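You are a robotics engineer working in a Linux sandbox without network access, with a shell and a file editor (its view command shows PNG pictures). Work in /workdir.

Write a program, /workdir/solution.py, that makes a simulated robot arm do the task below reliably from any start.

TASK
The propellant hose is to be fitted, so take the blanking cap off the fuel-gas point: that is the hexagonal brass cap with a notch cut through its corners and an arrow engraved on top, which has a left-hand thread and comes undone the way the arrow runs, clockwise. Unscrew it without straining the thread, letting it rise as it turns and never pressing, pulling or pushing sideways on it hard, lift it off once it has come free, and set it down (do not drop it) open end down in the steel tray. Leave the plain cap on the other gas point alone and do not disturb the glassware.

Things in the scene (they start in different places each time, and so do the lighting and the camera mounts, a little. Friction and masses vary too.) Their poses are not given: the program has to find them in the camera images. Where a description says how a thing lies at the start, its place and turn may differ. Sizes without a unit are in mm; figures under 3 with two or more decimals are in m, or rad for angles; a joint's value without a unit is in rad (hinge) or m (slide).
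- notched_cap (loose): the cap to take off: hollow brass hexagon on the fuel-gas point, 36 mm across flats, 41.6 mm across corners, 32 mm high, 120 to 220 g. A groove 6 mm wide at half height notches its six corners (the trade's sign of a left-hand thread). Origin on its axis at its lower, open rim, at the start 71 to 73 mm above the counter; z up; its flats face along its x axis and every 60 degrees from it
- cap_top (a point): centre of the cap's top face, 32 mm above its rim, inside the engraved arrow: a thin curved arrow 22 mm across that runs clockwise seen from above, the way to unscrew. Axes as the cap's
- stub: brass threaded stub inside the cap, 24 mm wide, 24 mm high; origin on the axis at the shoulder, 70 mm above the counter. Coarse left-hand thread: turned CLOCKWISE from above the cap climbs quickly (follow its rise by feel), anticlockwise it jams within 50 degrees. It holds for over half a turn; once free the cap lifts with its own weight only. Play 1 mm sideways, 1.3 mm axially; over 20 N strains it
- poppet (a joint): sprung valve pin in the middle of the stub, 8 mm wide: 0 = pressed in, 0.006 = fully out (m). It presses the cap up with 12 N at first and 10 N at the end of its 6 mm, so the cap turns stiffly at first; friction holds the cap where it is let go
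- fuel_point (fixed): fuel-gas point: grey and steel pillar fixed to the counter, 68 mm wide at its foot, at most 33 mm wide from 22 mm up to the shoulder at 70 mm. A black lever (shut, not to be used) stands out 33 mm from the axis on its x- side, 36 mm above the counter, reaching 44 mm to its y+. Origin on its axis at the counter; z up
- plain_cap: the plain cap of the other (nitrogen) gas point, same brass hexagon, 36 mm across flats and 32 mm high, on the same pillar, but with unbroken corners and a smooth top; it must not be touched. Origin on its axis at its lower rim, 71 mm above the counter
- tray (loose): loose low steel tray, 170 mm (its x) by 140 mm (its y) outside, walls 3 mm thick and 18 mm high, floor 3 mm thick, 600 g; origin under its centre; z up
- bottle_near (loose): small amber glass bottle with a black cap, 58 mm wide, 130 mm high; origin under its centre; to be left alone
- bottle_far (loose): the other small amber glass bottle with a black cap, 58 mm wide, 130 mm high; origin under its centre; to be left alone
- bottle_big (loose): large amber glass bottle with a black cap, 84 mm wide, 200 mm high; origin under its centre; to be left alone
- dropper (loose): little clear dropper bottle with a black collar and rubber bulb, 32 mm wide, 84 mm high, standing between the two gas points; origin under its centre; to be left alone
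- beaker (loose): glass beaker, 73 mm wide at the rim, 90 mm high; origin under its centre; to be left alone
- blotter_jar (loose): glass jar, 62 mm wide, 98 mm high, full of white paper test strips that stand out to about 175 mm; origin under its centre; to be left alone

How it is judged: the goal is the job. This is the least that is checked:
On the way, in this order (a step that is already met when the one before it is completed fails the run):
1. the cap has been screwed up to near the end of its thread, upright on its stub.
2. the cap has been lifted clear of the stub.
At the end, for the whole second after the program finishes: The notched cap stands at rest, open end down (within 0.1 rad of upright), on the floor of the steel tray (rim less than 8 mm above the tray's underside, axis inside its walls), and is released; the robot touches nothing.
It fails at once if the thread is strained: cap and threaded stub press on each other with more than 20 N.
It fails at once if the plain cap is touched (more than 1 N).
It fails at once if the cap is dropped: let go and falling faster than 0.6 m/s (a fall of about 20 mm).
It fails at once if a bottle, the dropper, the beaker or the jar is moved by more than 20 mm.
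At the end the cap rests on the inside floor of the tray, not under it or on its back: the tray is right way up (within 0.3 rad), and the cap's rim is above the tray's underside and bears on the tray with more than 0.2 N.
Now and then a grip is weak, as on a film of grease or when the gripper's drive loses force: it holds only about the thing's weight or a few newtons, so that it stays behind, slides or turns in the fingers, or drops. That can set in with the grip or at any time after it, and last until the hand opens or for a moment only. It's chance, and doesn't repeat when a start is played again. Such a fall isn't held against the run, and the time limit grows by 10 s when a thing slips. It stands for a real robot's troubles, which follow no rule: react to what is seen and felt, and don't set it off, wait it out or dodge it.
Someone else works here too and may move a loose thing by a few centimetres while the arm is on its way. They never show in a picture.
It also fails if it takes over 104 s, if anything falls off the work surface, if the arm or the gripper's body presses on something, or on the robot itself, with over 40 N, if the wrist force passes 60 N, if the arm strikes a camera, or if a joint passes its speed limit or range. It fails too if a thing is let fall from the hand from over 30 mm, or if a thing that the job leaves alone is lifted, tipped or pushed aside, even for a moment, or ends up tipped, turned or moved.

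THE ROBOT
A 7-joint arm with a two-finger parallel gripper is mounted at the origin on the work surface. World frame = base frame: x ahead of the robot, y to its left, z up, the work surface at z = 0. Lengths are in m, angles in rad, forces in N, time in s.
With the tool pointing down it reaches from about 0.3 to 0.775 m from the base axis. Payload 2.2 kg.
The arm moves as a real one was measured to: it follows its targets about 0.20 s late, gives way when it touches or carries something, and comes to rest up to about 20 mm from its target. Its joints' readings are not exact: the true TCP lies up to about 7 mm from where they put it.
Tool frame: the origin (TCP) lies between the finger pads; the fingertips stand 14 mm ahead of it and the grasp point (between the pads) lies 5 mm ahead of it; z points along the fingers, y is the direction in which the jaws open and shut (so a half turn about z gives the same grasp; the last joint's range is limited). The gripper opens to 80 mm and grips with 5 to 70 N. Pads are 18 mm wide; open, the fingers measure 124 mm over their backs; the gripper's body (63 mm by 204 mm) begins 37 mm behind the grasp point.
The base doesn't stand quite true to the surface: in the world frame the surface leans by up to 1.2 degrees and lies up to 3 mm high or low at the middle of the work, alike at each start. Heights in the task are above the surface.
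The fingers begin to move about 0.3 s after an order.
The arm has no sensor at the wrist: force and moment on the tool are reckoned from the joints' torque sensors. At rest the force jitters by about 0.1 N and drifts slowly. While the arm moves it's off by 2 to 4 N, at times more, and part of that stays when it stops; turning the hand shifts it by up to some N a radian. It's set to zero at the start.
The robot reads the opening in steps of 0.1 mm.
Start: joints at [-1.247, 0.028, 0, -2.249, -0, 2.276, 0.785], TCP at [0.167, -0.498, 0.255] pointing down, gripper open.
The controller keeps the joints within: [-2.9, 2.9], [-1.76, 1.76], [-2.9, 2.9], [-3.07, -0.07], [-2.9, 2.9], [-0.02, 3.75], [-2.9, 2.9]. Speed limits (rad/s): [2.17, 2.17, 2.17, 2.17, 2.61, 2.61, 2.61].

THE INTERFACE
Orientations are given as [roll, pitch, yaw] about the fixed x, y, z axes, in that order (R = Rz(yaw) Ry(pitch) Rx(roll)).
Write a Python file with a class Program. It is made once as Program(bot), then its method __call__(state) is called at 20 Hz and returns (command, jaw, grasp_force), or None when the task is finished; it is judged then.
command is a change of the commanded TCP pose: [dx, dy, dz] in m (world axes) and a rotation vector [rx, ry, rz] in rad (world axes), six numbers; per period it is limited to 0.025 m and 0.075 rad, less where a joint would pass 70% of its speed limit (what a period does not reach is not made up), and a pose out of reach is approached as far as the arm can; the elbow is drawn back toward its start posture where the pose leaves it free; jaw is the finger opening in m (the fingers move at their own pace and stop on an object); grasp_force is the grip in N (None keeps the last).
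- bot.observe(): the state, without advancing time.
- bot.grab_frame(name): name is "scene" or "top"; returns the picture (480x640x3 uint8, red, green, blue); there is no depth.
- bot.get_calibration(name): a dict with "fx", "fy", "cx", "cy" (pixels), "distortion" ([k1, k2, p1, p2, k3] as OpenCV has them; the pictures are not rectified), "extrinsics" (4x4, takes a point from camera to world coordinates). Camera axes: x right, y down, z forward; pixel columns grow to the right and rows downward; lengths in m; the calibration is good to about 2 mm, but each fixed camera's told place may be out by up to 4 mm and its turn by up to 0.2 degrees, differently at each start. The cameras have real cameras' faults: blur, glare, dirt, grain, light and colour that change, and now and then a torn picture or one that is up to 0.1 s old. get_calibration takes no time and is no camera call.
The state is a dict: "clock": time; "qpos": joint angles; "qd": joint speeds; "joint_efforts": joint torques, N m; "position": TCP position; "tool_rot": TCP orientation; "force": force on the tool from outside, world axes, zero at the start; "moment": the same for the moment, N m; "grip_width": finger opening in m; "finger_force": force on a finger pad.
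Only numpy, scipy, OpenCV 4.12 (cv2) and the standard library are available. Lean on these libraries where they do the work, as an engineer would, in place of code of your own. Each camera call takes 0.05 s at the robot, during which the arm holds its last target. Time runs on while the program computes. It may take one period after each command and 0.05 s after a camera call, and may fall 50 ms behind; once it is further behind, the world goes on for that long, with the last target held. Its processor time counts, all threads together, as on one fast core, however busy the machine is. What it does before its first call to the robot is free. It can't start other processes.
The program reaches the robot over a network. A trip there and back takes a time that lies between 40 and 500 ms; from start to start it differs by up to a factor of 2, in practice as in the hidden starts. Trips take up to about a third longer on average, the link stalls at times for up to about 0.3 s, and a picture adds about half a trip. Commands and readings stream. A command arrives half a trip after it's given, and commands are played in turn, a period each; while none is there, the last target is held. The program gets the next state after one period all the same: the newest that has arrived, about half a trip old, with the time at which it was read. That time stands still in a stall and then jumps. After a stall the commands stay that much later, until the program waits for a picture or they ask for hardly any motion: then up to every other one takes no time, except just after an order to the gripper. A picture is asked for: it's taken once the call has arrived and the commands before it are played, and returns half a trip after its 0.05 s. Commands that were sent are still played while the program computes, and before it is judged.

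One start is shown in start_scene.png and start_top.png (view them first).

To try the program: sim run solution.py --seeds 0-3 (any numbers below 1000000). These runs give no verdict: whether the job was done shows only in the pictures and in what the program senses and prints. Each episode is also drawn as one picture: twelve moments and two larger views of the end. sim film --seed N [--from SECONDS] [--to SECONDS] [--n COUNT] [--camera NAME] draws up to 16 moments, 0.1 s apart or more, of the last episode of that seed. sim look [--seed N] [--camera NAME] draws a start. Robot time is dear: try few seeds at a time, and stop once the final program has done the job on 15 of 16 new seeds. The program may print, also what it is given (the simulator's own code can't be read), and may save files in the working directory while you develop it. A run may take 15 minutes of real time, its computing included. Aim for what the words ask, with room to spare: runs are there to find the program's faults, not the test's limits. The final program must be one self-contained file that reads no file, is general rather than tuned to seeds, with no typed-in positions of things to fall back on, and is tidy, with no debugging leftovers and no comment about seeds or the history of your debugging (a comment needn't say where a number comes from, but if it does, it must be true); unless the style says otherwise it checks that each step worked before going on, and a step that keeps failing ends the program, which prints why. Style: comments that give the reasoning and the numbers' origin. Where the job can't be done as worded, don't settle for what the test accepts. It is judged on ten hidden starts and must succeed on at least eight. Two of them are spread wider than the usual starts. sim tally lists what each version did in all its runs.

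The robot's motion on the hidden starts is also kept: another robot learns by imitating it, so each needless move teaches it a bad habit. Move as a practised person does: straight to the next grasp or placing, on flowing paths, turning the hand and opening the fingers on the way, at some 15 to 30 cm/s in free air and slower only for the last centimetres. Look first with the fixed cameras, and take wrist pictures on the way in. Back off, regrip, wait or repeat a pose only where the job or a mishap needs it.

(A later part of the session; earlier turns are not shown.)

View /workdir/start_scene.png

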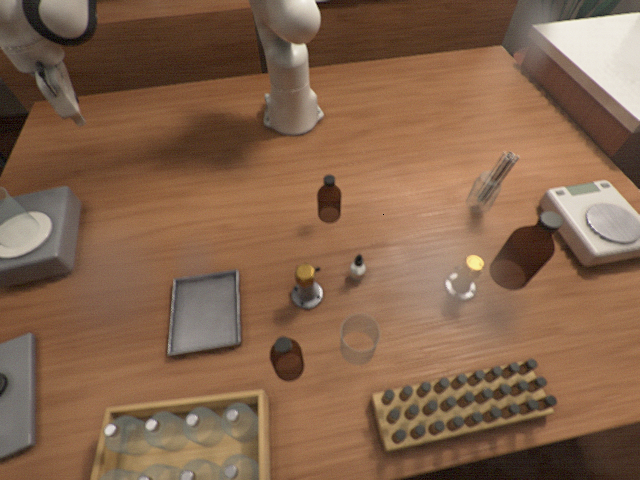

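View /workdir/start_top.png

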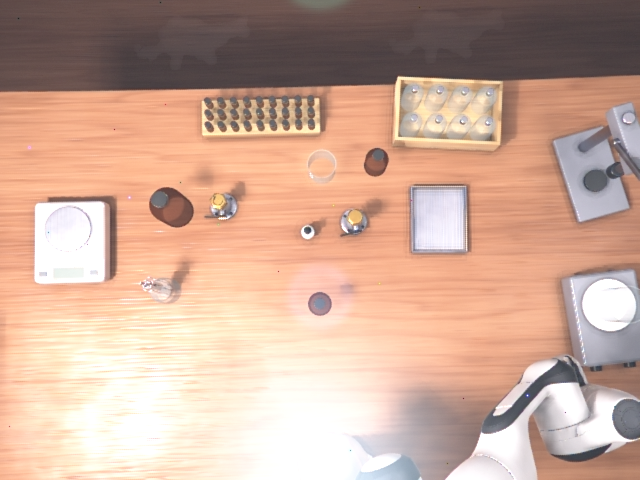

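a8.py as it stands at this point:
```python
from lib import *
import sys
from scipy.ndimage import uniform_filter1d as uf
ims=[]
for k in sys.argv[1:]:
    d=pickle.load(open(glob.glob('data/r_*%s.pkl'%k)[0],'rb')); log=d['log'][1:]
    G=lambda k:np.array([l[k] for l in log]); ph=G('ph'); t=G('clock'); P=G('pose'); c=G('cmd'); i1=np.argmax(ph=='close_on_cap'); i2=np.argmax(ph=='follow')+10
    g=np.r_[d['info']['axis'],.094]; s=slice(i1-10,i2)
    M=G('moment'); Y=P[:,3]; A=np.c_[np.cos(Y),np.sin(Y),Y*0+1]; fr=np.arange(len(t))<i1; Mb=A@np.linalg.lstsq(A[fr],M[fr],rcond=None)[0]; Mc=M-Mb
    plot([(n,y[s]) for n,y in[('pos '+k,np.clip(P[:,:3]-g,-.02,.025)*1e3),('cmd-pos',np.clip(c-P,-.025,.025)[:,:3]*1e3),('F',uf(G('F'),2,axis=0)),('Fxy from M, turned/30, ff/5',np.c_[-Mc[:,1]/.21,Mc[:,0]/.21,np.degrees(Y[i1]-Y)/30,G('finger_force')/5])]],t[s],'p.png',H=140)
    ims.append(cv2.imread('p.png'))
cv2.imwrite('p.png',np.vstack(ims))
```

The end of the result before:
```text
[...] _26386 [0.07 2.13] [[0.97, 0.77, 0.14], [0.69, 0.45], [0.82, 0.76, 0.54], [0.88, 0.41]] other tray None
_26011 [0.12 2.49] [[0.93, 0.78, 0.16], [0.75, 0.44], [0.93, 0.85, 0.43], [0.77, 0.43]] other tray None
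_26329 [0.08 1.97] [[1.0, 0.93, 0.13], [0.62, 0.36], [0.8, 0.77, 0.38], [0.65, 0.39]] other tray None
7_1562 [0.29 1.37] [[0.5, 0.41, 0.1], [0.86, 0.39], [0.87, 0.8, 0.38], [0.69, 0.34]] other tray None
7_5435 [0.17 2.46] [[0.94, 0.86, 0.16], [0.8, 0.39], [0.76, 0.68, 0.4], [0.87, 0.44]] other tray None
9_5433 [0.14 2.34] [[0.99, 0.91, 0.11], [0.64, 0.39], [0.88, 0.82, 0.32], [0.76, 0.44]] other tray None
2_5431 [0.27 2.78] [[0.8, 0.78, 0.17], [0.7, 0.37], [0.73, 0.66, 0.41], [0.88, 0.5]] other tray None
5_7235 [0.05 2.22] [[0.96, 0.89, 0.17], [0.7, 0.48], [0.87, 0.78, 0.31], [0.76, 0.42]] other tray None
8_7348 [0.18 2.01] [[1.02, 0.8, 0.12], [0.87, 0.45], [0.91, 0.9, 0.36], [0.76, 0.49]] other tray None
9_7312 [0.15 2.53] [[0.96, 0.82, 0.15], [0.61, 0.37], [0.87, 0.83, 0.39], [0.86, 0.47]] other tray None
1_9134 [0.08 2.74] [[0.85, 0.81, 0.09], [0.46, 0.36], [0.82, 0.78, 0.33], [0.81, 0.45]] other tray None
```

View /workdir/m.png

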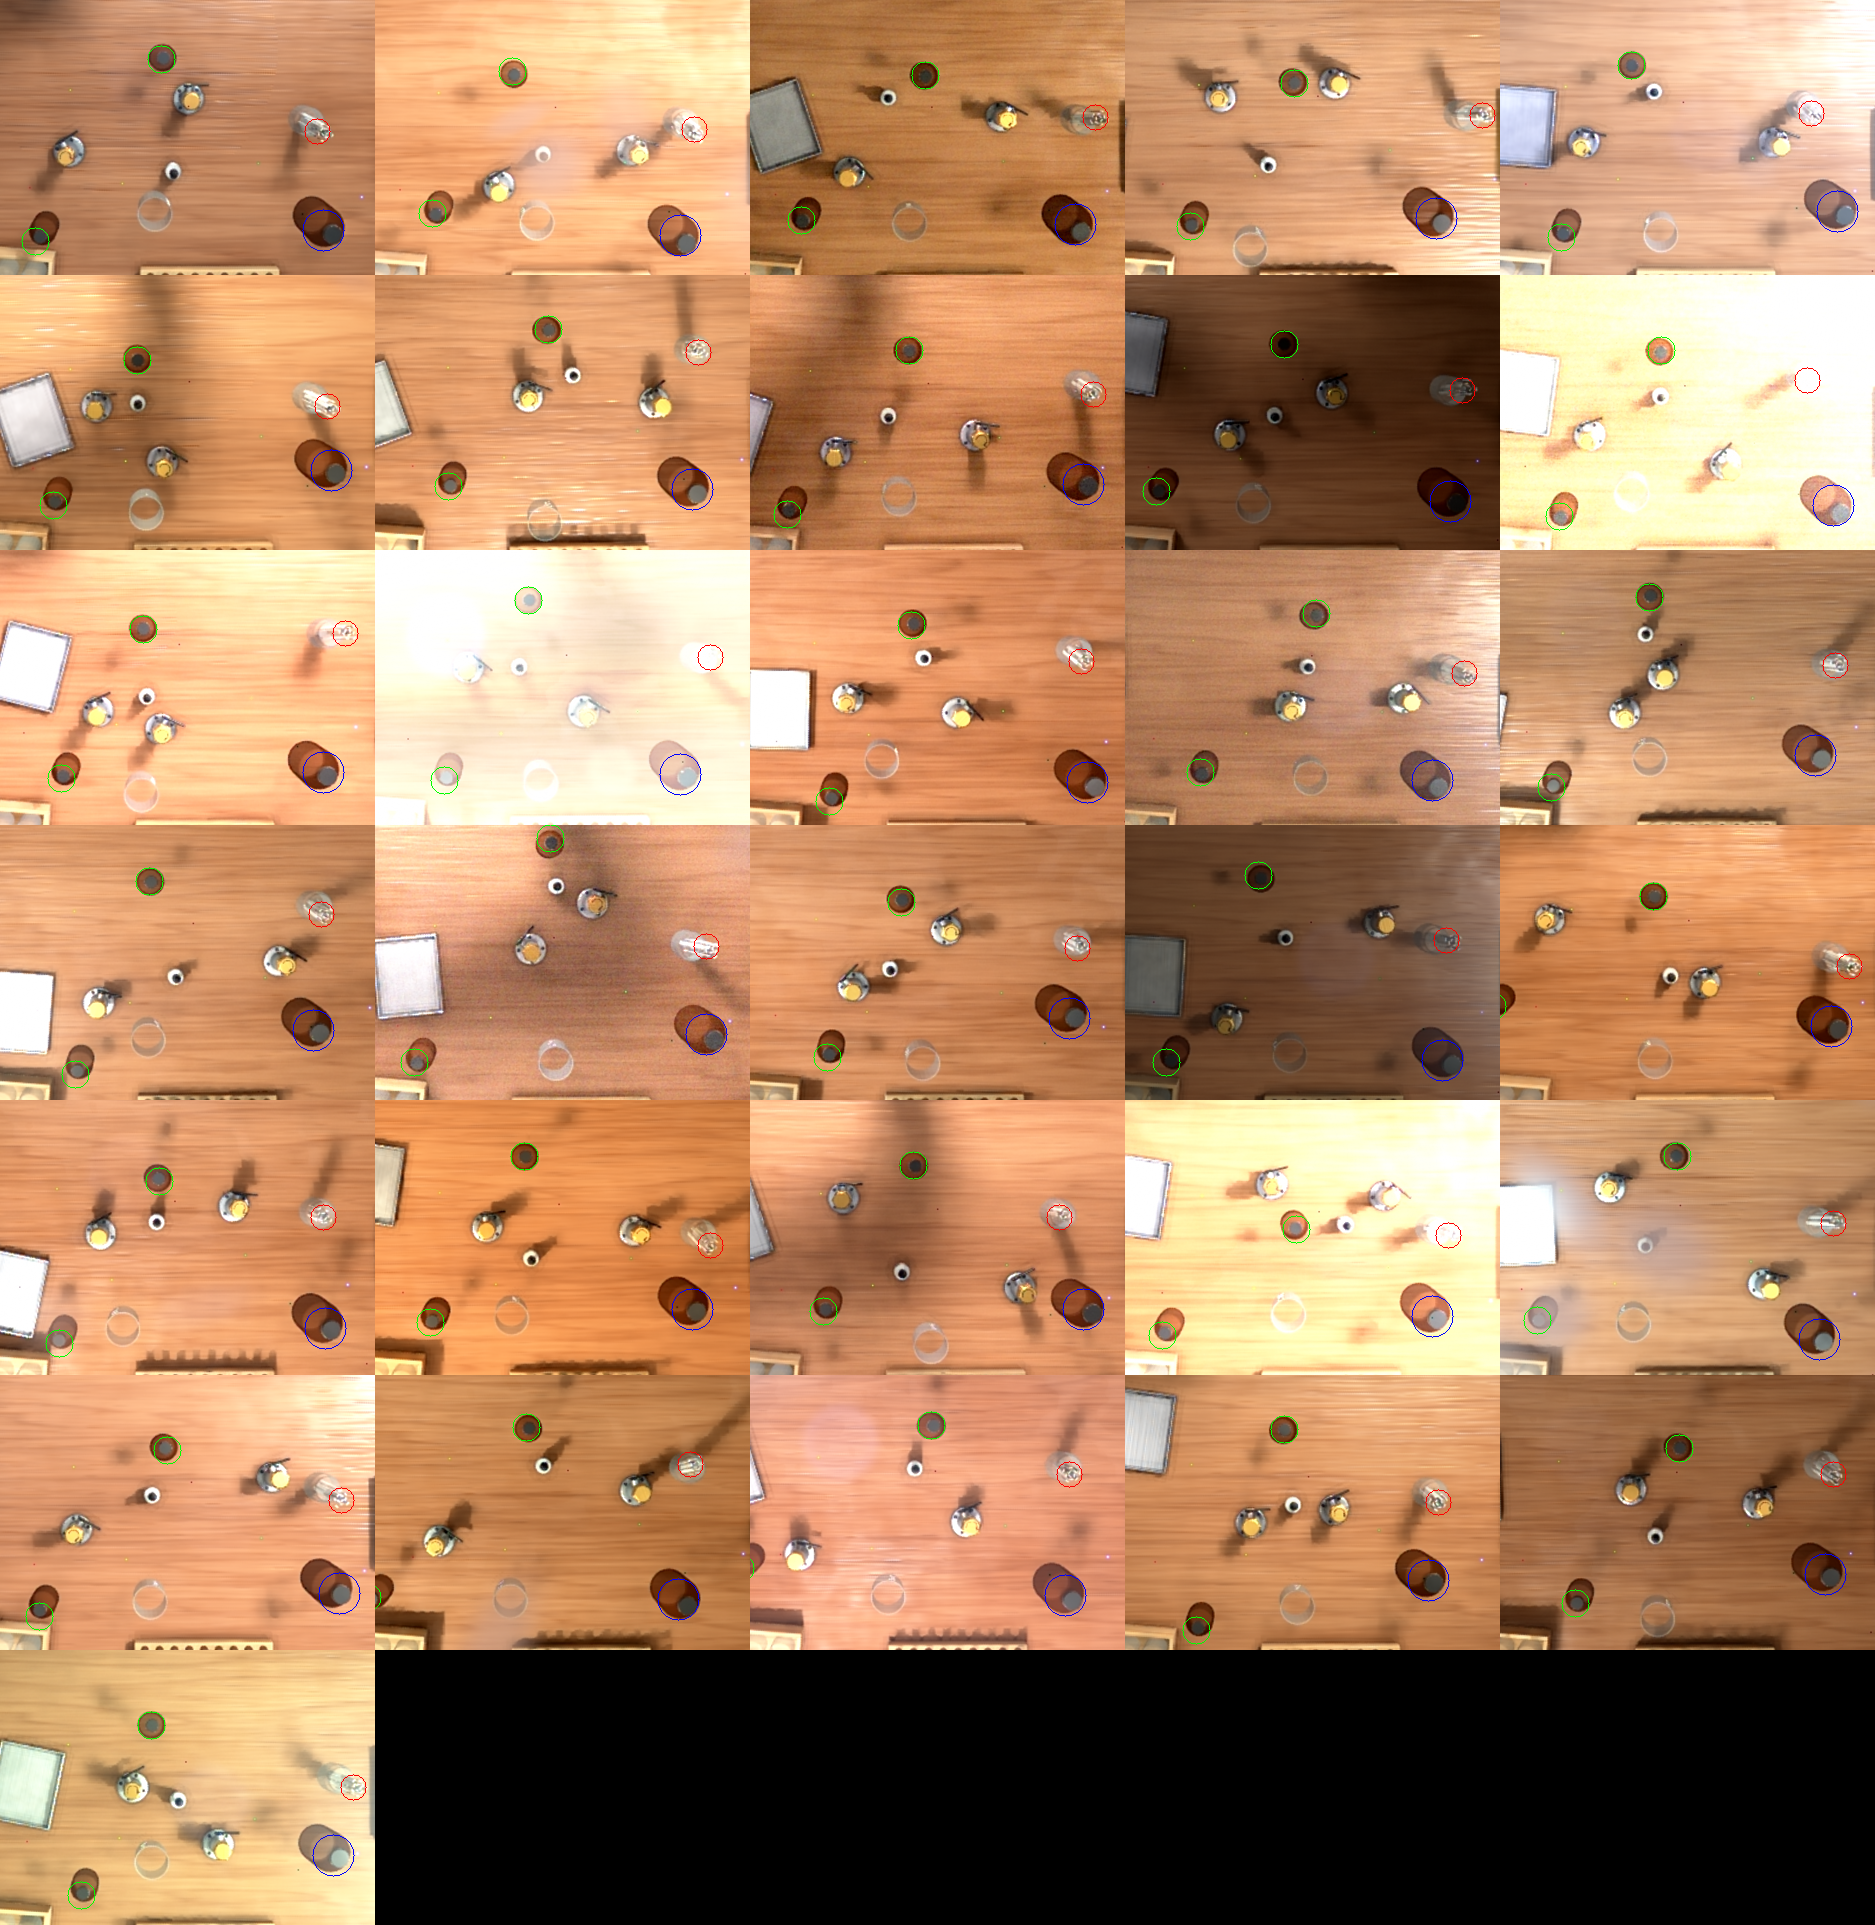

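```bash
cd /workdir; sed -n '1,75p;330,900p' solution.py; awk 'length>120{print FILENAME": "FNR": "length}' solution.py
```

```bash
cd /workdir; python3 a8.py 21973; python3 -m pyflakes solution.py 2>&1 | head
```

View /workdir/p.png

```text
"""Unscrew the notched (left-hand) cap from the fuel-gas point and stand it in the tray.

1. The fixed cameras find both gas points, the engraved arrow (which tells the caps apart and
   gives the direction of the flats), the tall glassware and the tray.
2. The hand grips two flats from above and turns clockwise, yielding to the forces it feels.
   Where glassware stands within its sweep it works in short strokes, like a spanner.
3. A light pull lifts the cap as soon as the thread ends; it is set down in the tray by touch.

A pose is [x, y, height above the counter, yaw] of the grasp point, the tool pointing down.
"""
from collections import deque

import cv2
import numpy as np
from scipy import ndimage, optimize
from scipy.spatial.transform import Rotation

PERIOD = 0.05

# Counter frame to world frame. The counter's lean (0.66 degrees about x) and height are alike at
# each start; they were measured by stereo on the wood grain.
COUNTER = np.eye(4)
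COUNTER[:3, :3] = Rotation.from_euler("x", -0.0115).as_matrix()
COUNTER[2, 3] = -0.002

# Sizes from the task description.
CAP_HEIGHT = 0.032
CAP_RADIUS = 0.021
SEAT = 0.072                # the cap's rim when screwed on
CAP_TOP = SEAT + CAP_HEIGHT
FLAT = np.pi / 3            # from one flat to the next
TRAY_HALF = np.array([0.085, 0.070])
TRAY_FLOOR = 0.003

# The thread, as measured by following it.
RISE_PER_RAD = 0.016 / (2 * np.pi)
THREAD_TURN = np.radians(240)   # frees the cap, give or take SPARE_TURN
SPARE_TURN = np.radians(18)

# The grip.
GRIP_LEVEL = 0.022          # grasp point above the rim: the 18 mm pads lie on the cap's upper part
OPEN = 0.070                # 17 mm a side: room for the cameras' and the joints' errors together
AJAR = 0.058                # 8 mm past the corners: enough once the axis has been felt
SHUT = 0.028                # less than the cap, so that a lost cap shows in the opening
FLUSH = 0.0364              # below this the pads lie flush with the flats
TOUCH_FORCE = 5.0
GRIP_FORCE = 25.0
YIELD = 0.003               # m/s per N; at 0.004 the arm (0.6 N/mm, 0.4 s late) starts to ring

# The arm, as measured. Vectors are (outward from the base, to the left of that, up).
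TCP_ERROR = np.array([0.004, -0.0025, 0])       # reading minus truth: the stub's axis felt against seen
SAG = np.array([0.002, 0.0025, 0.004])          # target minus reading, in the middle of the joints' friction
SINKING = np.array([0.006, 0, -0.004])          # added to that while sinking, taken off while rising

# Plan grid for searching: the arm's reach in front of it, plus the hand's half length.
GRID_ORIGIN = np.array([0.20, -0.70])
GRID_STEP = 0.004
GRID_SHAPE = (165, 340)
GRID_XY = GRID_ORIGIN + GRID_STEP * np.moveaxis(np.indices(GRID_SHAPE), 0, -1)
REACHABLE = abs(np.linalg.norm(GRID_XY, axis=-1) - 0.54) < 0.24
NEARBY = abs(np.linalg.norm(GRID_XY, axis=-1) - 0.55) < 0.33


class Failure(Exception):
    """A step that cannot be completed; the message says why."""


def rot2(angle):
    c, s = np.cos(angle), np.sin(angle)
    return np.array([[c, -s], [s, c]])


def wrap(angle):
    return (angle + np.pi) % (2 * np.pi) - np.pi

    other &= (abs((GRID_XY - centre) @ rot2(yaw)) - TRAY_HALF).max(-1) > 0.025
    return GRID_XY[other & ~ndimage.binary_erosion(other)][::2]


def hidden_by_arm(view, pose):
    """The plan cells of the counter that the hand, the wrist or the held cap hides from a camera."""
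    jaw_axis = rot2(pose[3])[:, 1]
    balls = [(pose[:2] + along * jaw_axis, pose[2] + level, 0.045)
             for along in np.linspace(-0.08, 0.08, 5) for level in (0.06, 0.09)]
    balls += [(pose[:2], pose[2], 0.045)] + [(pose[:2], pose[2] + level, 0.065) for level in (0.13, 0.19, 0.25)]
    rays = np.dstack([GRID_XY, np.zeros(GRID_SHAPE)]) - view.eye
    rays /= np.linalg.norm(rays, axis=-1, keepdims=True)
    hidden = np.zeros(GRID_SHAPE, bool)
    for xy, height, radius in balls:
        to_ball = np.array([*xy, height]) - view.eye
        hidden |= (rays @ to_ball) ** 2 > to_ball @ to_ball - radius ** 2
    return hidden


# -------------------------------------------------------------------------------- planning

def clearance(poses, obstacles, holding=False):
    """Gaps between the hand at each pose (rows) and upright cylinders [x, y, radius, height]."""
    poses = np.atleast_2d(poses)[:, None]
    dx, dy = obstacles[:, 0] - poses[..., 0], obstacles[:, 1] - poses[..., 1]
    cos, sin = np.cos(poses[..., 3]), np.sin(poses[..., 3])
    across, along = abs(cos * dx + sin * dy), abs(cos * dy - sin * dx)
    # Boxes as half thickness, half length along the jaws, and underside above the grasp point.
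    boxes = [(0.0315, 0.102, 0.037), (0.011, OPEN / 2 + 0.022, 0.012), (0.009, OPEN / 2 + 0.012, -0.009)]
    if holding:
        boxes.append((CAP_RADIUS, CAP_RADIUS, -GRIP_LEVEL))
    gaps = [np.maximum(np.hypot((across - thick).clip(0), (along - long).clip(0)) - obstacles[:, 2],
                       poses[..., 2] + under - obstacles[:, 3]) for thick, long, under in boxes]
    return np.min(gaps, axis=0)


def wrist_range(xy):
    """The yaws at which the last joint stays 0.12 rad inside its limits of 2.9."""
    middle = np.arctan2(xy[1], xy[0]) + np.pi / 4
    return middle - 2.78, middle + 2.78


def free_sectors(place, obstacles):
    """Ranges of yaw (low, high) through which the hand can turn at a place [x, y, height]."""
    yaws = np.arange(*wrist_range(place), np.radians(1))
    gaps = clearance(np.column_stack([np.tile(place, (len(yaws), 1)), yaws]), obstacles).min(1)
    # 15 mm covers the errors of sight and grip with room to spare. Give way on that only as far as
    # is needed to go on from flat to flat, and in a tighter corner make do with shorter strokes.
    for margin, least in ((0.015, 64), (0.012, 64), (0.009, 64), (0.007, 45), (0.005, 35), (0.002, 25)):
        runs = ndimage.find_objects(ndimage.label(gaps > margin)[0])
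        sectors = [(yaws[run][0], yaws[run][-1]) for run in runs if len(yaws[run]) > least]
        if sectors:
            return sectors
    raise Failure("the glassware leaves the hand no room to turn the cap")


def flat_grips(flat_yaw, low, high):
    """The yaws in a range at which the pads lie on two flats (the jaws close at 90 degrees to yaw)."""
    return np.arange(low + (flat_yaw + np.pi / 2 - low) % FLAT, high, FLAT)


def plan_stroke(sectors, flat_yaw, turn, yaw_now):
    """(yaw to grip at, lowest yaw allowed) for turning the cap clockwise by `turn` more.

    Fewest regrips come first, then the longest stroke, then the least turning on the way there.
    """
    options = []
    for low, high in sectors:
        if high - low > FLAT:       # 0.2 rad off a flat is no harm
            starts = np.minimum(flat_grips(flat_yaw, low, high + 0.2), high)
            later_stroke = FLAT * ((high - low) // FLAT)
        else:                       # no room to reach the next flat; the pads also hold on corners
            starts, later_stroke = [high], high - low
        for start in starts:
            regrips = np.ceil(max(turn - (start - low), 0) / later_stroke)
            options.append((regrips, -min(start - low, turn), abs(start - yaw_now), start, low))
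    return min(options)[-2:]


def plan_path(start, goal, lift, drop, obstacles, holding):
    """Poses from start to goal: straight up by `lift`, over in one low arc, straight down by `drop`."""
    u = np.linspace(0, 1, 60)[:, None]
    span = np.linalg.norm((goal - start)[:2])
    # Keep 20 mm from everything, or nearly as much as the two ends leave.
    needed = np.minimum(0.02, clearance([start + up(lift), goal], obstacles, holding).min(0) - 0.003)
    bulge = 0.0
    for _ in range(25):
        a, b = start + up(lift), goal + up(drop)
        leave = a + up(min(0.06, span / 3)) if lift else a + (b - a) * [0.4, 0.4, 0, 0.4]
        arrive = b + up(min(0.08, span / 3))
        arc = ((1 - u) ** 3 * a + 3 * u * (1 - u) ** 2 * (leave + up(bulge))
               + 3 * u ** 2 * (1 - u) * (arrive + up(bulge)) + u ** 3 * b)
        tight = u[(clearance(arc, obstacles, holding) < needed).any(1), 0]
        if not len(tight):
            return np.vstack([np.linspace(start, a, 20), arc, np.linspace(b, goal, 20)])
        if tight[0] < 0.2:      # make room in the part of the path that lacks it
            lift += 0.015
        elif tight[-1] > 0.8:
            drop += 0.015
        else:
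            bulge += 0.02
    raise Failure("there is no clear path for the hand")


def time_path(path, limits, first_speed=0.0, last_speed=0.0):
    """One pose per period along a path, given a speed limit at each of its points."""
    # A radian counts as 0.22 m: at 0.3 m/s that is 1.36 rad/s, within the 1.5 that may be ordered.
    def spacing(poses):
        steps = np.diff(poses, axis=0)
        return steps[:, :3], np.maximum(np.linalg.norm(steps[:, :3], axis=1), 0.22 * abs(steps[:, 3]))

    distinct = np.r_[True, spacing(path)[1] > 1e-7]
    path, speed = path[distinct], np.broadcast_to(limits, len(path))[distinct].astype(float)
    if len(path) < 3:
        return path[-1:]
    steps, lengths = spacing(path)
    # At most 0.6 m/s^2 in a bend, or the lagging arm would cut it.
    bend = np.linalg.norm(np.diff(steps / lengths[:, None], axis=0), axis=1) / lengths[1:]
    speed[1:-1] = np.minimum(speed[1:-1], np.sqrt(0.6 / (bend + 1e-6)).clip(0.05))
    speed[0], speed[-1] = first_speed, last_speed
    for i, length in enumerate(lengths):            # speed up at 0.6 m/s^2
        speed[i + 1] = min(speed[i + 1], np.sqrt(speed[i] ** 2 + 1.2 * length))
    for i in reversed(range(len(lengths))):         # slow down at 0.4, as the arm lags
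        speed[i] = min(speed[i], np.sqrt(speed[i + 1] ** 2 + 0.8 * lengths[i]))
    times = np.r_[0, np.cumsum(2 * lengths / (speed[1:] + speed[:-1]))]
    ticks = np.arange(PERIOD, times[-1] + PERIOD, PERIOD)
    return np.column_stack([np.interp(ticks, times, column) for column in path.T])


# ---------------------------------------------------------------------------------- moving

class Arm:
    """The arm's state in the counter frame, and the targets sent to it.

    The arm is soft and its joints stick, so it rests millimetres from its target. In free air
    `track` allows for that and trims away what is left; `nudge` serves for force control.
    """

    def __init__(self, state):
        self.pose = np.array([0, 0, 0, state["tool_rot"][2]])
        self.start_yaw = self.pose[3]
        self.force_bias = np.zeros(3)
        self.free_air = []
        self.clock = -np.inf
        self.sense(state)
        self.target = self.sent = self.pose + outward(TCP_ERROR, self.pose)
        self.tilt_target, self.tilt_sent = np.zeros(2), np.zeros(2)
        self.trail = deque(maxlen=14)
        self.sinking = 0.0
        self.restart_tracking()
        self.jaw, self.grip = OPEN, TOUCH_FORCE

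    def sense(self, state):
        tool = Rotation.from_euler("xyz", state["tool_rot"]).as_matrix()
        grasp_point = np.linalg.solve(COUNTER, [*(state["position"] + 0.005 * tool[:, 2]), 1])[:3]
        yaw = self.pose[3] + wrap(np.arctan2(tool[1, 0], tool[0, 0]) - self.pose[3])
        self.pose = np.array([*grasp_point, yaw]) - outward(TCP_ERROR, grasp_point)
        self.fresh, self.clock = state["clock"] > self.clock, state["clock"]    # a stalled link repeats itself
        self.tilt = np.cross(-tool[:, 2], COUNTER[:3, 2])[:2]
        self.raw_force = np.asarray(state["force"])
        self.force = self.raw_force - self.bias_matrix(yaw) @ self.force_bias
        self.width, self.squeeze = state["grip_width"], state["finger_force"]

    def bias_matrix(self, yaw):
        """The force reading's error turns with the hand, and was zeroed at the start yaw."""
        matrix = np.eye(3)
        matrix[:2, :2] = rot2(yaw - self.start_yaw) - np.eye(2)
        return matrix

    def learn_force_bias(self):
        """Fit that error to all readings taken so far with nothing in the hand."""
        matrix = np.vstack([self.bias_matrix(yaw) for yaw, _ in self.free_air])
        self.force_bias = np.linalg.lstsq(matrix, np.concatenate([f for _, f in self.free_air]), rcond=0.05)[0]

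    def slack(self):
        """How far the target must stand off a pose for the arm to get there."""
        return outward(TCP_ERROR + SAG + self.sinking * SINKING, self.pose)

    def relax(self):
        """Aim at the present place, so that the hand stays there once nothing holds it."""
        self.sinking = 0.6
        self.target = np.r_[(self.pose + self.slack() + self.trim)[:3], self.target[3]]

    def restart_tracking(self, lead=0.0):
        """Go on from where the arm is (plus the `lead` of its orders) without a jump in the target."""
        self.trim = self.target - (self.pose + lead + self.slack())
        self.error = np.zeros(4)
        self.trail.extend([self.pose] * self.trail.maxlen)

    def track(self, wanted):
        """Aim at the next pose of a path."""
        self.trail.append(wanted)
        # The readings trail the orders by 0.15 to 0.65 s: measure against the nearest pose asked
        # for in that time, so that mere lateness is not taken for an error.
        past = np.array(self.trail)[:-3]
        errors = np.linspace(past[:-1], past[1:], 6).reshape(-1, 4) - self.pose
        self.error = np.r_[errors[np.linalg.norm(errors[:, :3], axis=1).argmin(), :3],
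                           errors[abs(errors[:, 3]).argmin(), 3]]
        velocity = (wanted - self.trail[-2])[:3] / PERIOD
        self.sinking = np.clip(self.sinking - velocity[2] * PERIOD / 0.005, -1, 1)
        # At speed the arm cuts corners, which says nothing of where it will stop: the trim then
        # fades instead of learning. Chasing the last millimetre would only make the arm hunt.
        speed = np.linalg.norm((wanted - self.trail[-10])[:3]) / (9 * PERIOD)
        slow = np.clip(2 - speed / 0.065, 0, 1)
        small, large = np.array([0.001, 0.001, 0.0015, 0]), np.array([0.008, 0.008, 0.008, 0.05])
        error = np.clip(self.error - np.clip(self.error, -small, small), -large, large)
        self.trim = self.trim + PERIOD * (1.3 * slow * error - 2 * (1 - slow) * self.trim)
        self.tilt_target = self.tilt_target + PERIOD * (0.4 + slow) * self.tilt
        self.target = wanted + self.slack() + self.trim

    def nudge(self, velocity):
        """Move the target on for one period, keeping the hand square to the counter."""
        self.target = self.target + PERIOD * np.asarray(velocity)
        self.tilt_target = np.clip(self.tilt_target + 0.7 * PERIOD * self.tilt, -0.06, 0.06)

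    def command(self):
        step = np.clip(self.target - self.sent, [-0.014] * 3 + [-0.072], [0.014] * 3 + [0.072])
        turn = (Rotation.from_rotvec([*self.tilt_target, 0]) * Rotation.from_rotvec([0, 0, step[3]])
                * Rotation.from_rotvec([*self.tilt_sent, 0]).inv())
        self.sent, self.tilt_sent = self.sent + step, self.tilt_target
        return np.r_[COUNTER[:3, :3] @ step[:3], turn.as_rotvec()], self.jaw, self.grip
< truncated lines 297-362 >
...ints), key=lambda found: found[0])
            if notched[0] > plain[0] + 0.3:
                break
            trouble = "the arrow does not show clearly enough to tell the caps apart"
        else:
            raise Failure(trouble)
        self.axis, self.flat_yaw = notched[1:]
        big = find_bottles(scene, top, 0.200, 0.042, 1, points)
        small = find_bottles(scene, top, 0.130, 0.029, 2, points + big)
        strips = find_strips(scene, top, points + big + small)
        # Each thing as stacked cylinders of (radius, height). Lids and shoulders are read off the
        # pictures; the strips' tips stand up to 18 mm off the jar's axis.
        shapes = [([plain[1]], [(CAP_RADIUS + 0.004, CAP_TOP), (0.055, 0.042)]),
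                  (big, [(0.042, 0.175), (0.024, 0.200)]),
                  (small, [(0.029, 0.112), (0.016, 0.130)]),
                  (strips, [(0.049, 0.098), (0.026, 0.178)])]
        self.obstacles = np.array([[*xy, *part] for places, parts in shapes for xy in places for part in parts])
        # Whatever else stands about (dropper, beaker, pillars, furniture) is taken to be 100 mm high.
        self.clutter = np.array([[*xy, 0.0, 0.1] for xy in find_clutter(scene, self.tray)])

    def look_at_tray(self, pose):
        """Bring the tray's place up to date, as someone may have moved it. Returns the view."""
        for _ in range(2):      # a second picture only if the first is spoilt
            scene = self.view("scene", [self.bot.grab_frame("scene")])
            tray = find_tray(scene, distance_to(self.tray[0]) < 0.1, hidden_by_arm(scene, pose))
            if tray is not None:
                self.tray = tray
                break
        return scene

    def outside_tray(self, xy):
        """How far a point lies outside the tray's outline (negative inside)."""
        centre, yaw = self.tray
        return (abs((xy - centre) @ rot2(yaw)) - TRAY_HALF).max()

    # ---- taking hold

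    def reach_for(self, grasp, obstacles):
        """Bring the open fingers around the cap."""
        arm = self.arm
        arm.restart_tracking()
        if np.linalg.norm((grasp - arm.pose)[:2]) > 0.02:
            # The last 60 mm are straight down and slow: the arm takes that long to settle sideways.
            arm.jaw = OPEN
            path = plan_path(arm.pose, grasp, 0.0, 0.06, obstacles, False)
            limits = np.where(np.linalg.norm((path - grasp)[:, :3], axis=1) > 0.055, 0.3, 0.06)
        else:       # a regrip: turn back on the spot, and sink at no more than 5 cm/s
            if np.linalg.norm((grasp - arm.pose)[:3]) < 0.004:      # too little to unstick the joints for
                grasp = np.r_[arm.pose[:3], grasp[3]]
            path = np.linspace(arm.pose, grasp, 40)
            limits = np.clip(0.05 * 0.22 * abs(grasp[3] - arm.pose[3]) / (abs(grasp[2] - arm.pose[2]) + 1e-6), 0.05, 0.3)
        for pose in time_path(path, limits):
            # Wait above the cap only if the hand is too far off for the fingers to pass it.
            for _ in range(40):
                arm.track(pose)
                arm.free_air.append((arm.pose[3], arm.raw_force))
                yield
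                if not 0.012 < pose[2] - grasp[2] < 0.022 or np.linalg.norm(arm.error[:2]) < 0.009:
                    break
            if min(force[2] for _, force in arm.free_air[-3:]) > 10:
                raise Failure("the fingers came down on something")
        arm.learn_force_bias()
        for _ in range(25):
            if np.all(abs(grasp - arm.pose) < [0.003, 0.003, 0.004, 0.06]):
                return
            arm.track(grasp)
            yield

    def close_on_cap(self):
        """Close softly, letting the first finger to touch centre the hand. True if the grip is firm."""
        arm = self.arm
        arm.grip = TOUCH_FORCE
        widths = deque(maxlen=3)
        squeezing = 0
        for _ in range(80):
            # 25 mm/s near the cap keeps the knock on the thread small.
            arm.jaw = max(SHUT, arm.jaw - PERIOD * (0.06 if arm.jaw > 0.052 else 0.025))
            side = arm.force[:2] - np.clip(arm.force[:2], -1.5, 1.5)        # less is noise
            arm.nudge([*(YIELD * side), 0, 0])
            yield
            if arm.firm:
                return True
            if arm.empty or squeezing > 14:
                break
            if arm.fresh:
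                widths.append(arm.width)
                at_rest = len(widths) == 3 and np.ptp(widths) < 0.0002
                if squeezing or (at_rest and arm.width < 0.043 and arm.jaw < 0.034):
                    arm.jaw, arm.grip = SHUT, GRIP_FORCE
                    squeezing += 1
        return False

    def let_go(self):
        """Take the load off the arm, so that it doesn't jump, and open the fingers."""
        arm = self.arm
        arm.relax()
        arm.jaw = AJAR
        for _ in range(40):
            if arm.width > 0.048:        # clear of the cap's corners
                return
            yield
        raise Failure("the fingers do not open")

    # ---- unscrewing

    def take_off_cap(self):
        arm = self.arm
        for grips in range(14):
            rise = RISE_PER_RAD * min(self.turned, THREAD_TURN)
            place = np.array([*self.stub_axis(), SEAT + GRIP_LEVEL + rise])
            sectors = free_sectors(place, self.obstacles)
            if grips:       # the hand is down among the glassware: stay in the sector it is in
                sectors = [min(sectors, key=lambda s: max(s[0] - arm.pose[3], arm.pose[3] - s[1]))]
            turn = max(THREAD_TURN + SPARE_TURN - self.turned, SPARE_TURN)
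            start, lowest = plan_stroke(sectors, self.flat_yaw - self.turned, turn, arm.pose[3])
            yield from self.reach_for(np.array([*place, start]), self.obstacles)
            if not grips:       # the fingers take 0.3 s to start closing: time for a picture
                arm.jaw = AJAR
                yield
                self.look_at_tray(arm.pose)
            if (yield from self.close_on_cap()) and (yield from self.turn_cap(max(lowest, start - turn - SPARE_TURN))):
                if (yield from self.lift_off()):
                    return
            if self.turned > THREAD_TURN + np.pi:
                raise Failure("the cap turns but does not come free")
            carried_on = arm.firm or 0.035 < arm.width < FLUSH
            yield from self.let_go()
            if carried_on:      # the lagging hand took the cap a little further before it opened
                self.count_turn()
        raise Failure("the fingers keep losing the cap on its stub")

    def stub_axis(self):
        """The axis lay midway between the pads at each pose held; the cameras settle the rest."""
        if not self.held_at:
            return self.axis
        poses = np.array(self.held_at)
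        normals = np.column_stack([-np.sin(poses[:, 3]), np.cos(poses[:, 3])])
        offsets = np.sum(normals * (poses[:, :2] - self.axis), 1)
        return self.axis + np.linalg.solve(normals.T @ normals / len(poses) + 0.04 * np.eye(2),
                                           normals.T @ offsets / len(poses))

    def count_turn(self):
        """The cap has turned with the hand since the last pose held."""
        arm = self.arm
        self.turned += self.held_at[-1][3] - arm.pose[3]
        self.held_at.append(arm.pose)
        if arm.width < FLUSH:       # count any swing of the cap into line with the pads
            self.turned += wrap(6 * (self.flat_yaw + np.pi / 2 - self.turned - arm.pose[3])) / 6

    def turn_cap(self, last_yaw):
        """Turn clockwise as far as `last_yaw`, following the thread. True if the cap should be free."""
        arm = self.arm
        first = arm.pose
        self.held_at.append(first)
        # The last joint sticks, and stops about 0.04 rad short of its target.
        last_target = last_yaw + arm.target[3] - first[3] - 0.04
        finishing = self.turned + first[3] - last_yaw > THREAD_TURN + SPARE_TURN / 2
        # The arm came down onto the cap and now has to rise. Until its joints' friction has turned
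        # round, it would bear outward on the cap, so draw the target in over the first half second.
        away = outward([1, 0, 0], first)
        arm.sinking = -0.5
        draw_in = np.clip((arm.target - first - arm.slack() - arm.trim) @ away, 0, 0.01) / 0.5 * away
        rate, waited, weak, narrowest = 0.0, 0, 0, arm.width
        for period in range(400):
            # A weak grip shows as a lack of squeeze, or as the corners prising the fingers apart.
            narrowest = min(narrowest, arm.width)
            if arm.firm and arm.width < narrowest + 0.0015:
                weak = 0
                self.count_turn()
            else:
                weak += 1
            # The hand's rise beyond what the turning explains: the cap is off its thread, or, if
            # negative, the pads are sliding down it.
            surplus = arm.pose[2] - first[2] - RISE_PER_RAD * (first[3] - arm.pose[3])
            if weak > 2 or surplus < -0.004:
                print("The grip is slipping; taking a new one.")
                return False
            room = max(arm.target[3] - last_target, 0)
            waited += room < 0.001
            if (surplus > 0.005 and self.turned > np.pi) or (waited > 2 and finishing):
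                return True
            if waited > 6:
                return False
            # 0.8 rad/s, less when the hand is slow to yield sideways, and braking for the end.
            side = np.linalg.norm(arm.force[:2])
            rate = min(rate + 2 * PERIOD, 0.8 * np.clip((8 - side) / 4.5, 0, 1), np.sqrt(4 * room), room / PERIOD)
            # For the first 120 degrees the poppet loads the thread with some 10 N, which a
            # light press relieves. Towards the end, pull with a little more than the cap's weight.
            press = np.interp(np.degrees(self.turned), [100, 150, 210], [4.5, 0.0, -3.0 if finishing else -1.0])
            climb = RISE_PER_RAD * rate + YIELD * (arm.force[2] - press)
            arm.nudge([*(YIELD * arm.force[:2]), climb, -rate] - draw_in * (period < 10))
            yield
        raise Failure("the cap does not turn freely")

    def lift_off(self):
        """Draw the freed cap straight up until its rim is above the stub. False if it stays."""
        arm = self.arm
        heights = deque(maxlen=25)
        while arm.pose[2] < SEAT + GRIP_LEVEL + 0.026:
            heights.append(arm.pose[2])
            stuck = len(heights) == heights.maxlen and heights[-1] - heights[0] < 0.002
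            if stuck or arm.empty or arm.force[2] < -9:
                return False
            arm.nudge([*(YIELD * arm.force[:2]), min(0.008 * (arm.force[2] + 6), 0.04), 0])
            yield
        self.lift_speed, arm.sinking = 0.06, -1.0
        return True

    # ---- setting down

    def surroundings(self):
        """Everything the hand must avoid away from the stub, the bared fuel point included."""
        fuel_point = [[*self.axis, 0.017, CAP_TOP + 0.004], [*self.axis, 0.055, 0.042]]
        return np.vstack([self.obstacles, fuel_point, self.clutter])

    def plan_placing(self):
        """A pose near the tray's middle where the hand has room, turning as little as will do."""
        centre, tray_yaw = self.tray
        yaw_now = self.arm.pose[3]
        yaws = np.clip(yaw_now + np.radians(np.arange(-100, 101, 10)), *wrist_range(centre))
        shifts = [rot2(tray_yaw) @ (u, v) for u in (0, -0.025, 0.025) for v in (0, -0.015, 0.015)]
        poses = np.array([[*(centre + shift), TRAY_FLOOR + GRIP_LEVEL, yaw] for shift in shifts for yaw in yaws])
        things = self.surroundings()
        near = things[np.linalg.norm(things[:, :2] - centre, axis=1) < 0.23]
        gaps = clearance(poses, near).min(1, initial=0.03)      # more than 30 mm is no better
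        best = np.argmax(gaps - 0.004 * abs(poses[:, 3] - yaw_now)
                         - 0.3 * np.linalg.norm(poses[:, :2] - centre, axis=1))
        if gaps[best] < 0.003:
            raise Failure("there is no room for the hand over the tray")
        return poses[best]

    def follow(self, poses):
        """Carry the cap along timed poses. False as soon as it is lost."""
        for pose in poses:
            self.arm.track(pose)
            yield
            if self.arm.empty:
                return False
        return True

    def stand_cap_in_tray(self):
        """Carry the cap over, set it down by touch and withdraw. True if it is then seen there."""
        arm = self.arm
        lead = up(0.25 * self.lift_speed)       # the orders run about 0.25 s ahead of the readings
        arm.restart_tracking(lead)
        start, speed = arm.pose + lead, self.lift_speed
        # Straight up until the rim is over the poppet even if the cap hangs from the fingertips.
        lift = float(np.clip(SEAT + GRIP_LEVEL + 0.044 - start[2], 0.005, 0.05))
        for _ in range(4):
            goal = self.plan_placing()
            hover = goal + up(0.04)             # the rim is then 25 mm above the tray's walls
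            path = plan_path(start, hover, lift, 0.005, self.surroundings(), True)
            if not (yield from self.follow(time_path(path, 0.28, speed, 0.03))):
                return False
            start, speed, lift = hover, 0.0, 0.005
            if not self.tray_lies_under(hover):
                continue
            if not (yield from self.touch_down(hover, goal)):
                return False
            # Stopping 15 mm high could mean that the cap stands on the tray's wall.
            if arm.pose[2] < goal[2] + 0.01 or self.tray_lies_under(arm.pose):
                break
            arm.relax()
            start, lift = arm.pose, 0.025
        else:
            raise Failure("the tray does not stay under the hand")
        yield from self.let_go()
        yield from self.withdraw()
        scene = self.look_at_tray(arm.pose + up(0.03))      # the readings trail the rising hand
        brass = scene.contrast(scene.brass, TRAY_FLOOR + CAP_HEIGHT, 0.018)
        return brass[distance_to(goal[:2]) < 0.02].max() > 0.08 and self.outside_tray(goal[:2]) < -0.02

    def tray_lies_under(self, pose):
        """Look again: is there still room inside the tray's walls for the cap and opening fingers?"""
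        self.look_at_tray(pose)
        return self.outside_tray(pose[:2]) < -0.043

    def touch_down(self, hover, goal):
        """Lower the cap until the tray bears it. False if it is lost on the way."""
        arm = self.arm
        # Slow for the last 20 mm, as the cap may hang lower than it was gripped; slowest for the last 8.
        path = np.linspace(hover, goal - up(0.02), 40)
        recent = deque(maxlen=4)
        for pose in time_path(path, np.interp(path[:, 2] - goal[2], [0.008, 0.02, 0.03], [0.018, 0.04, 0.08]), 0.03, 0.018):
            arm.track(pose)
solution.py: 666: 121
solution.py: 899: 124
```

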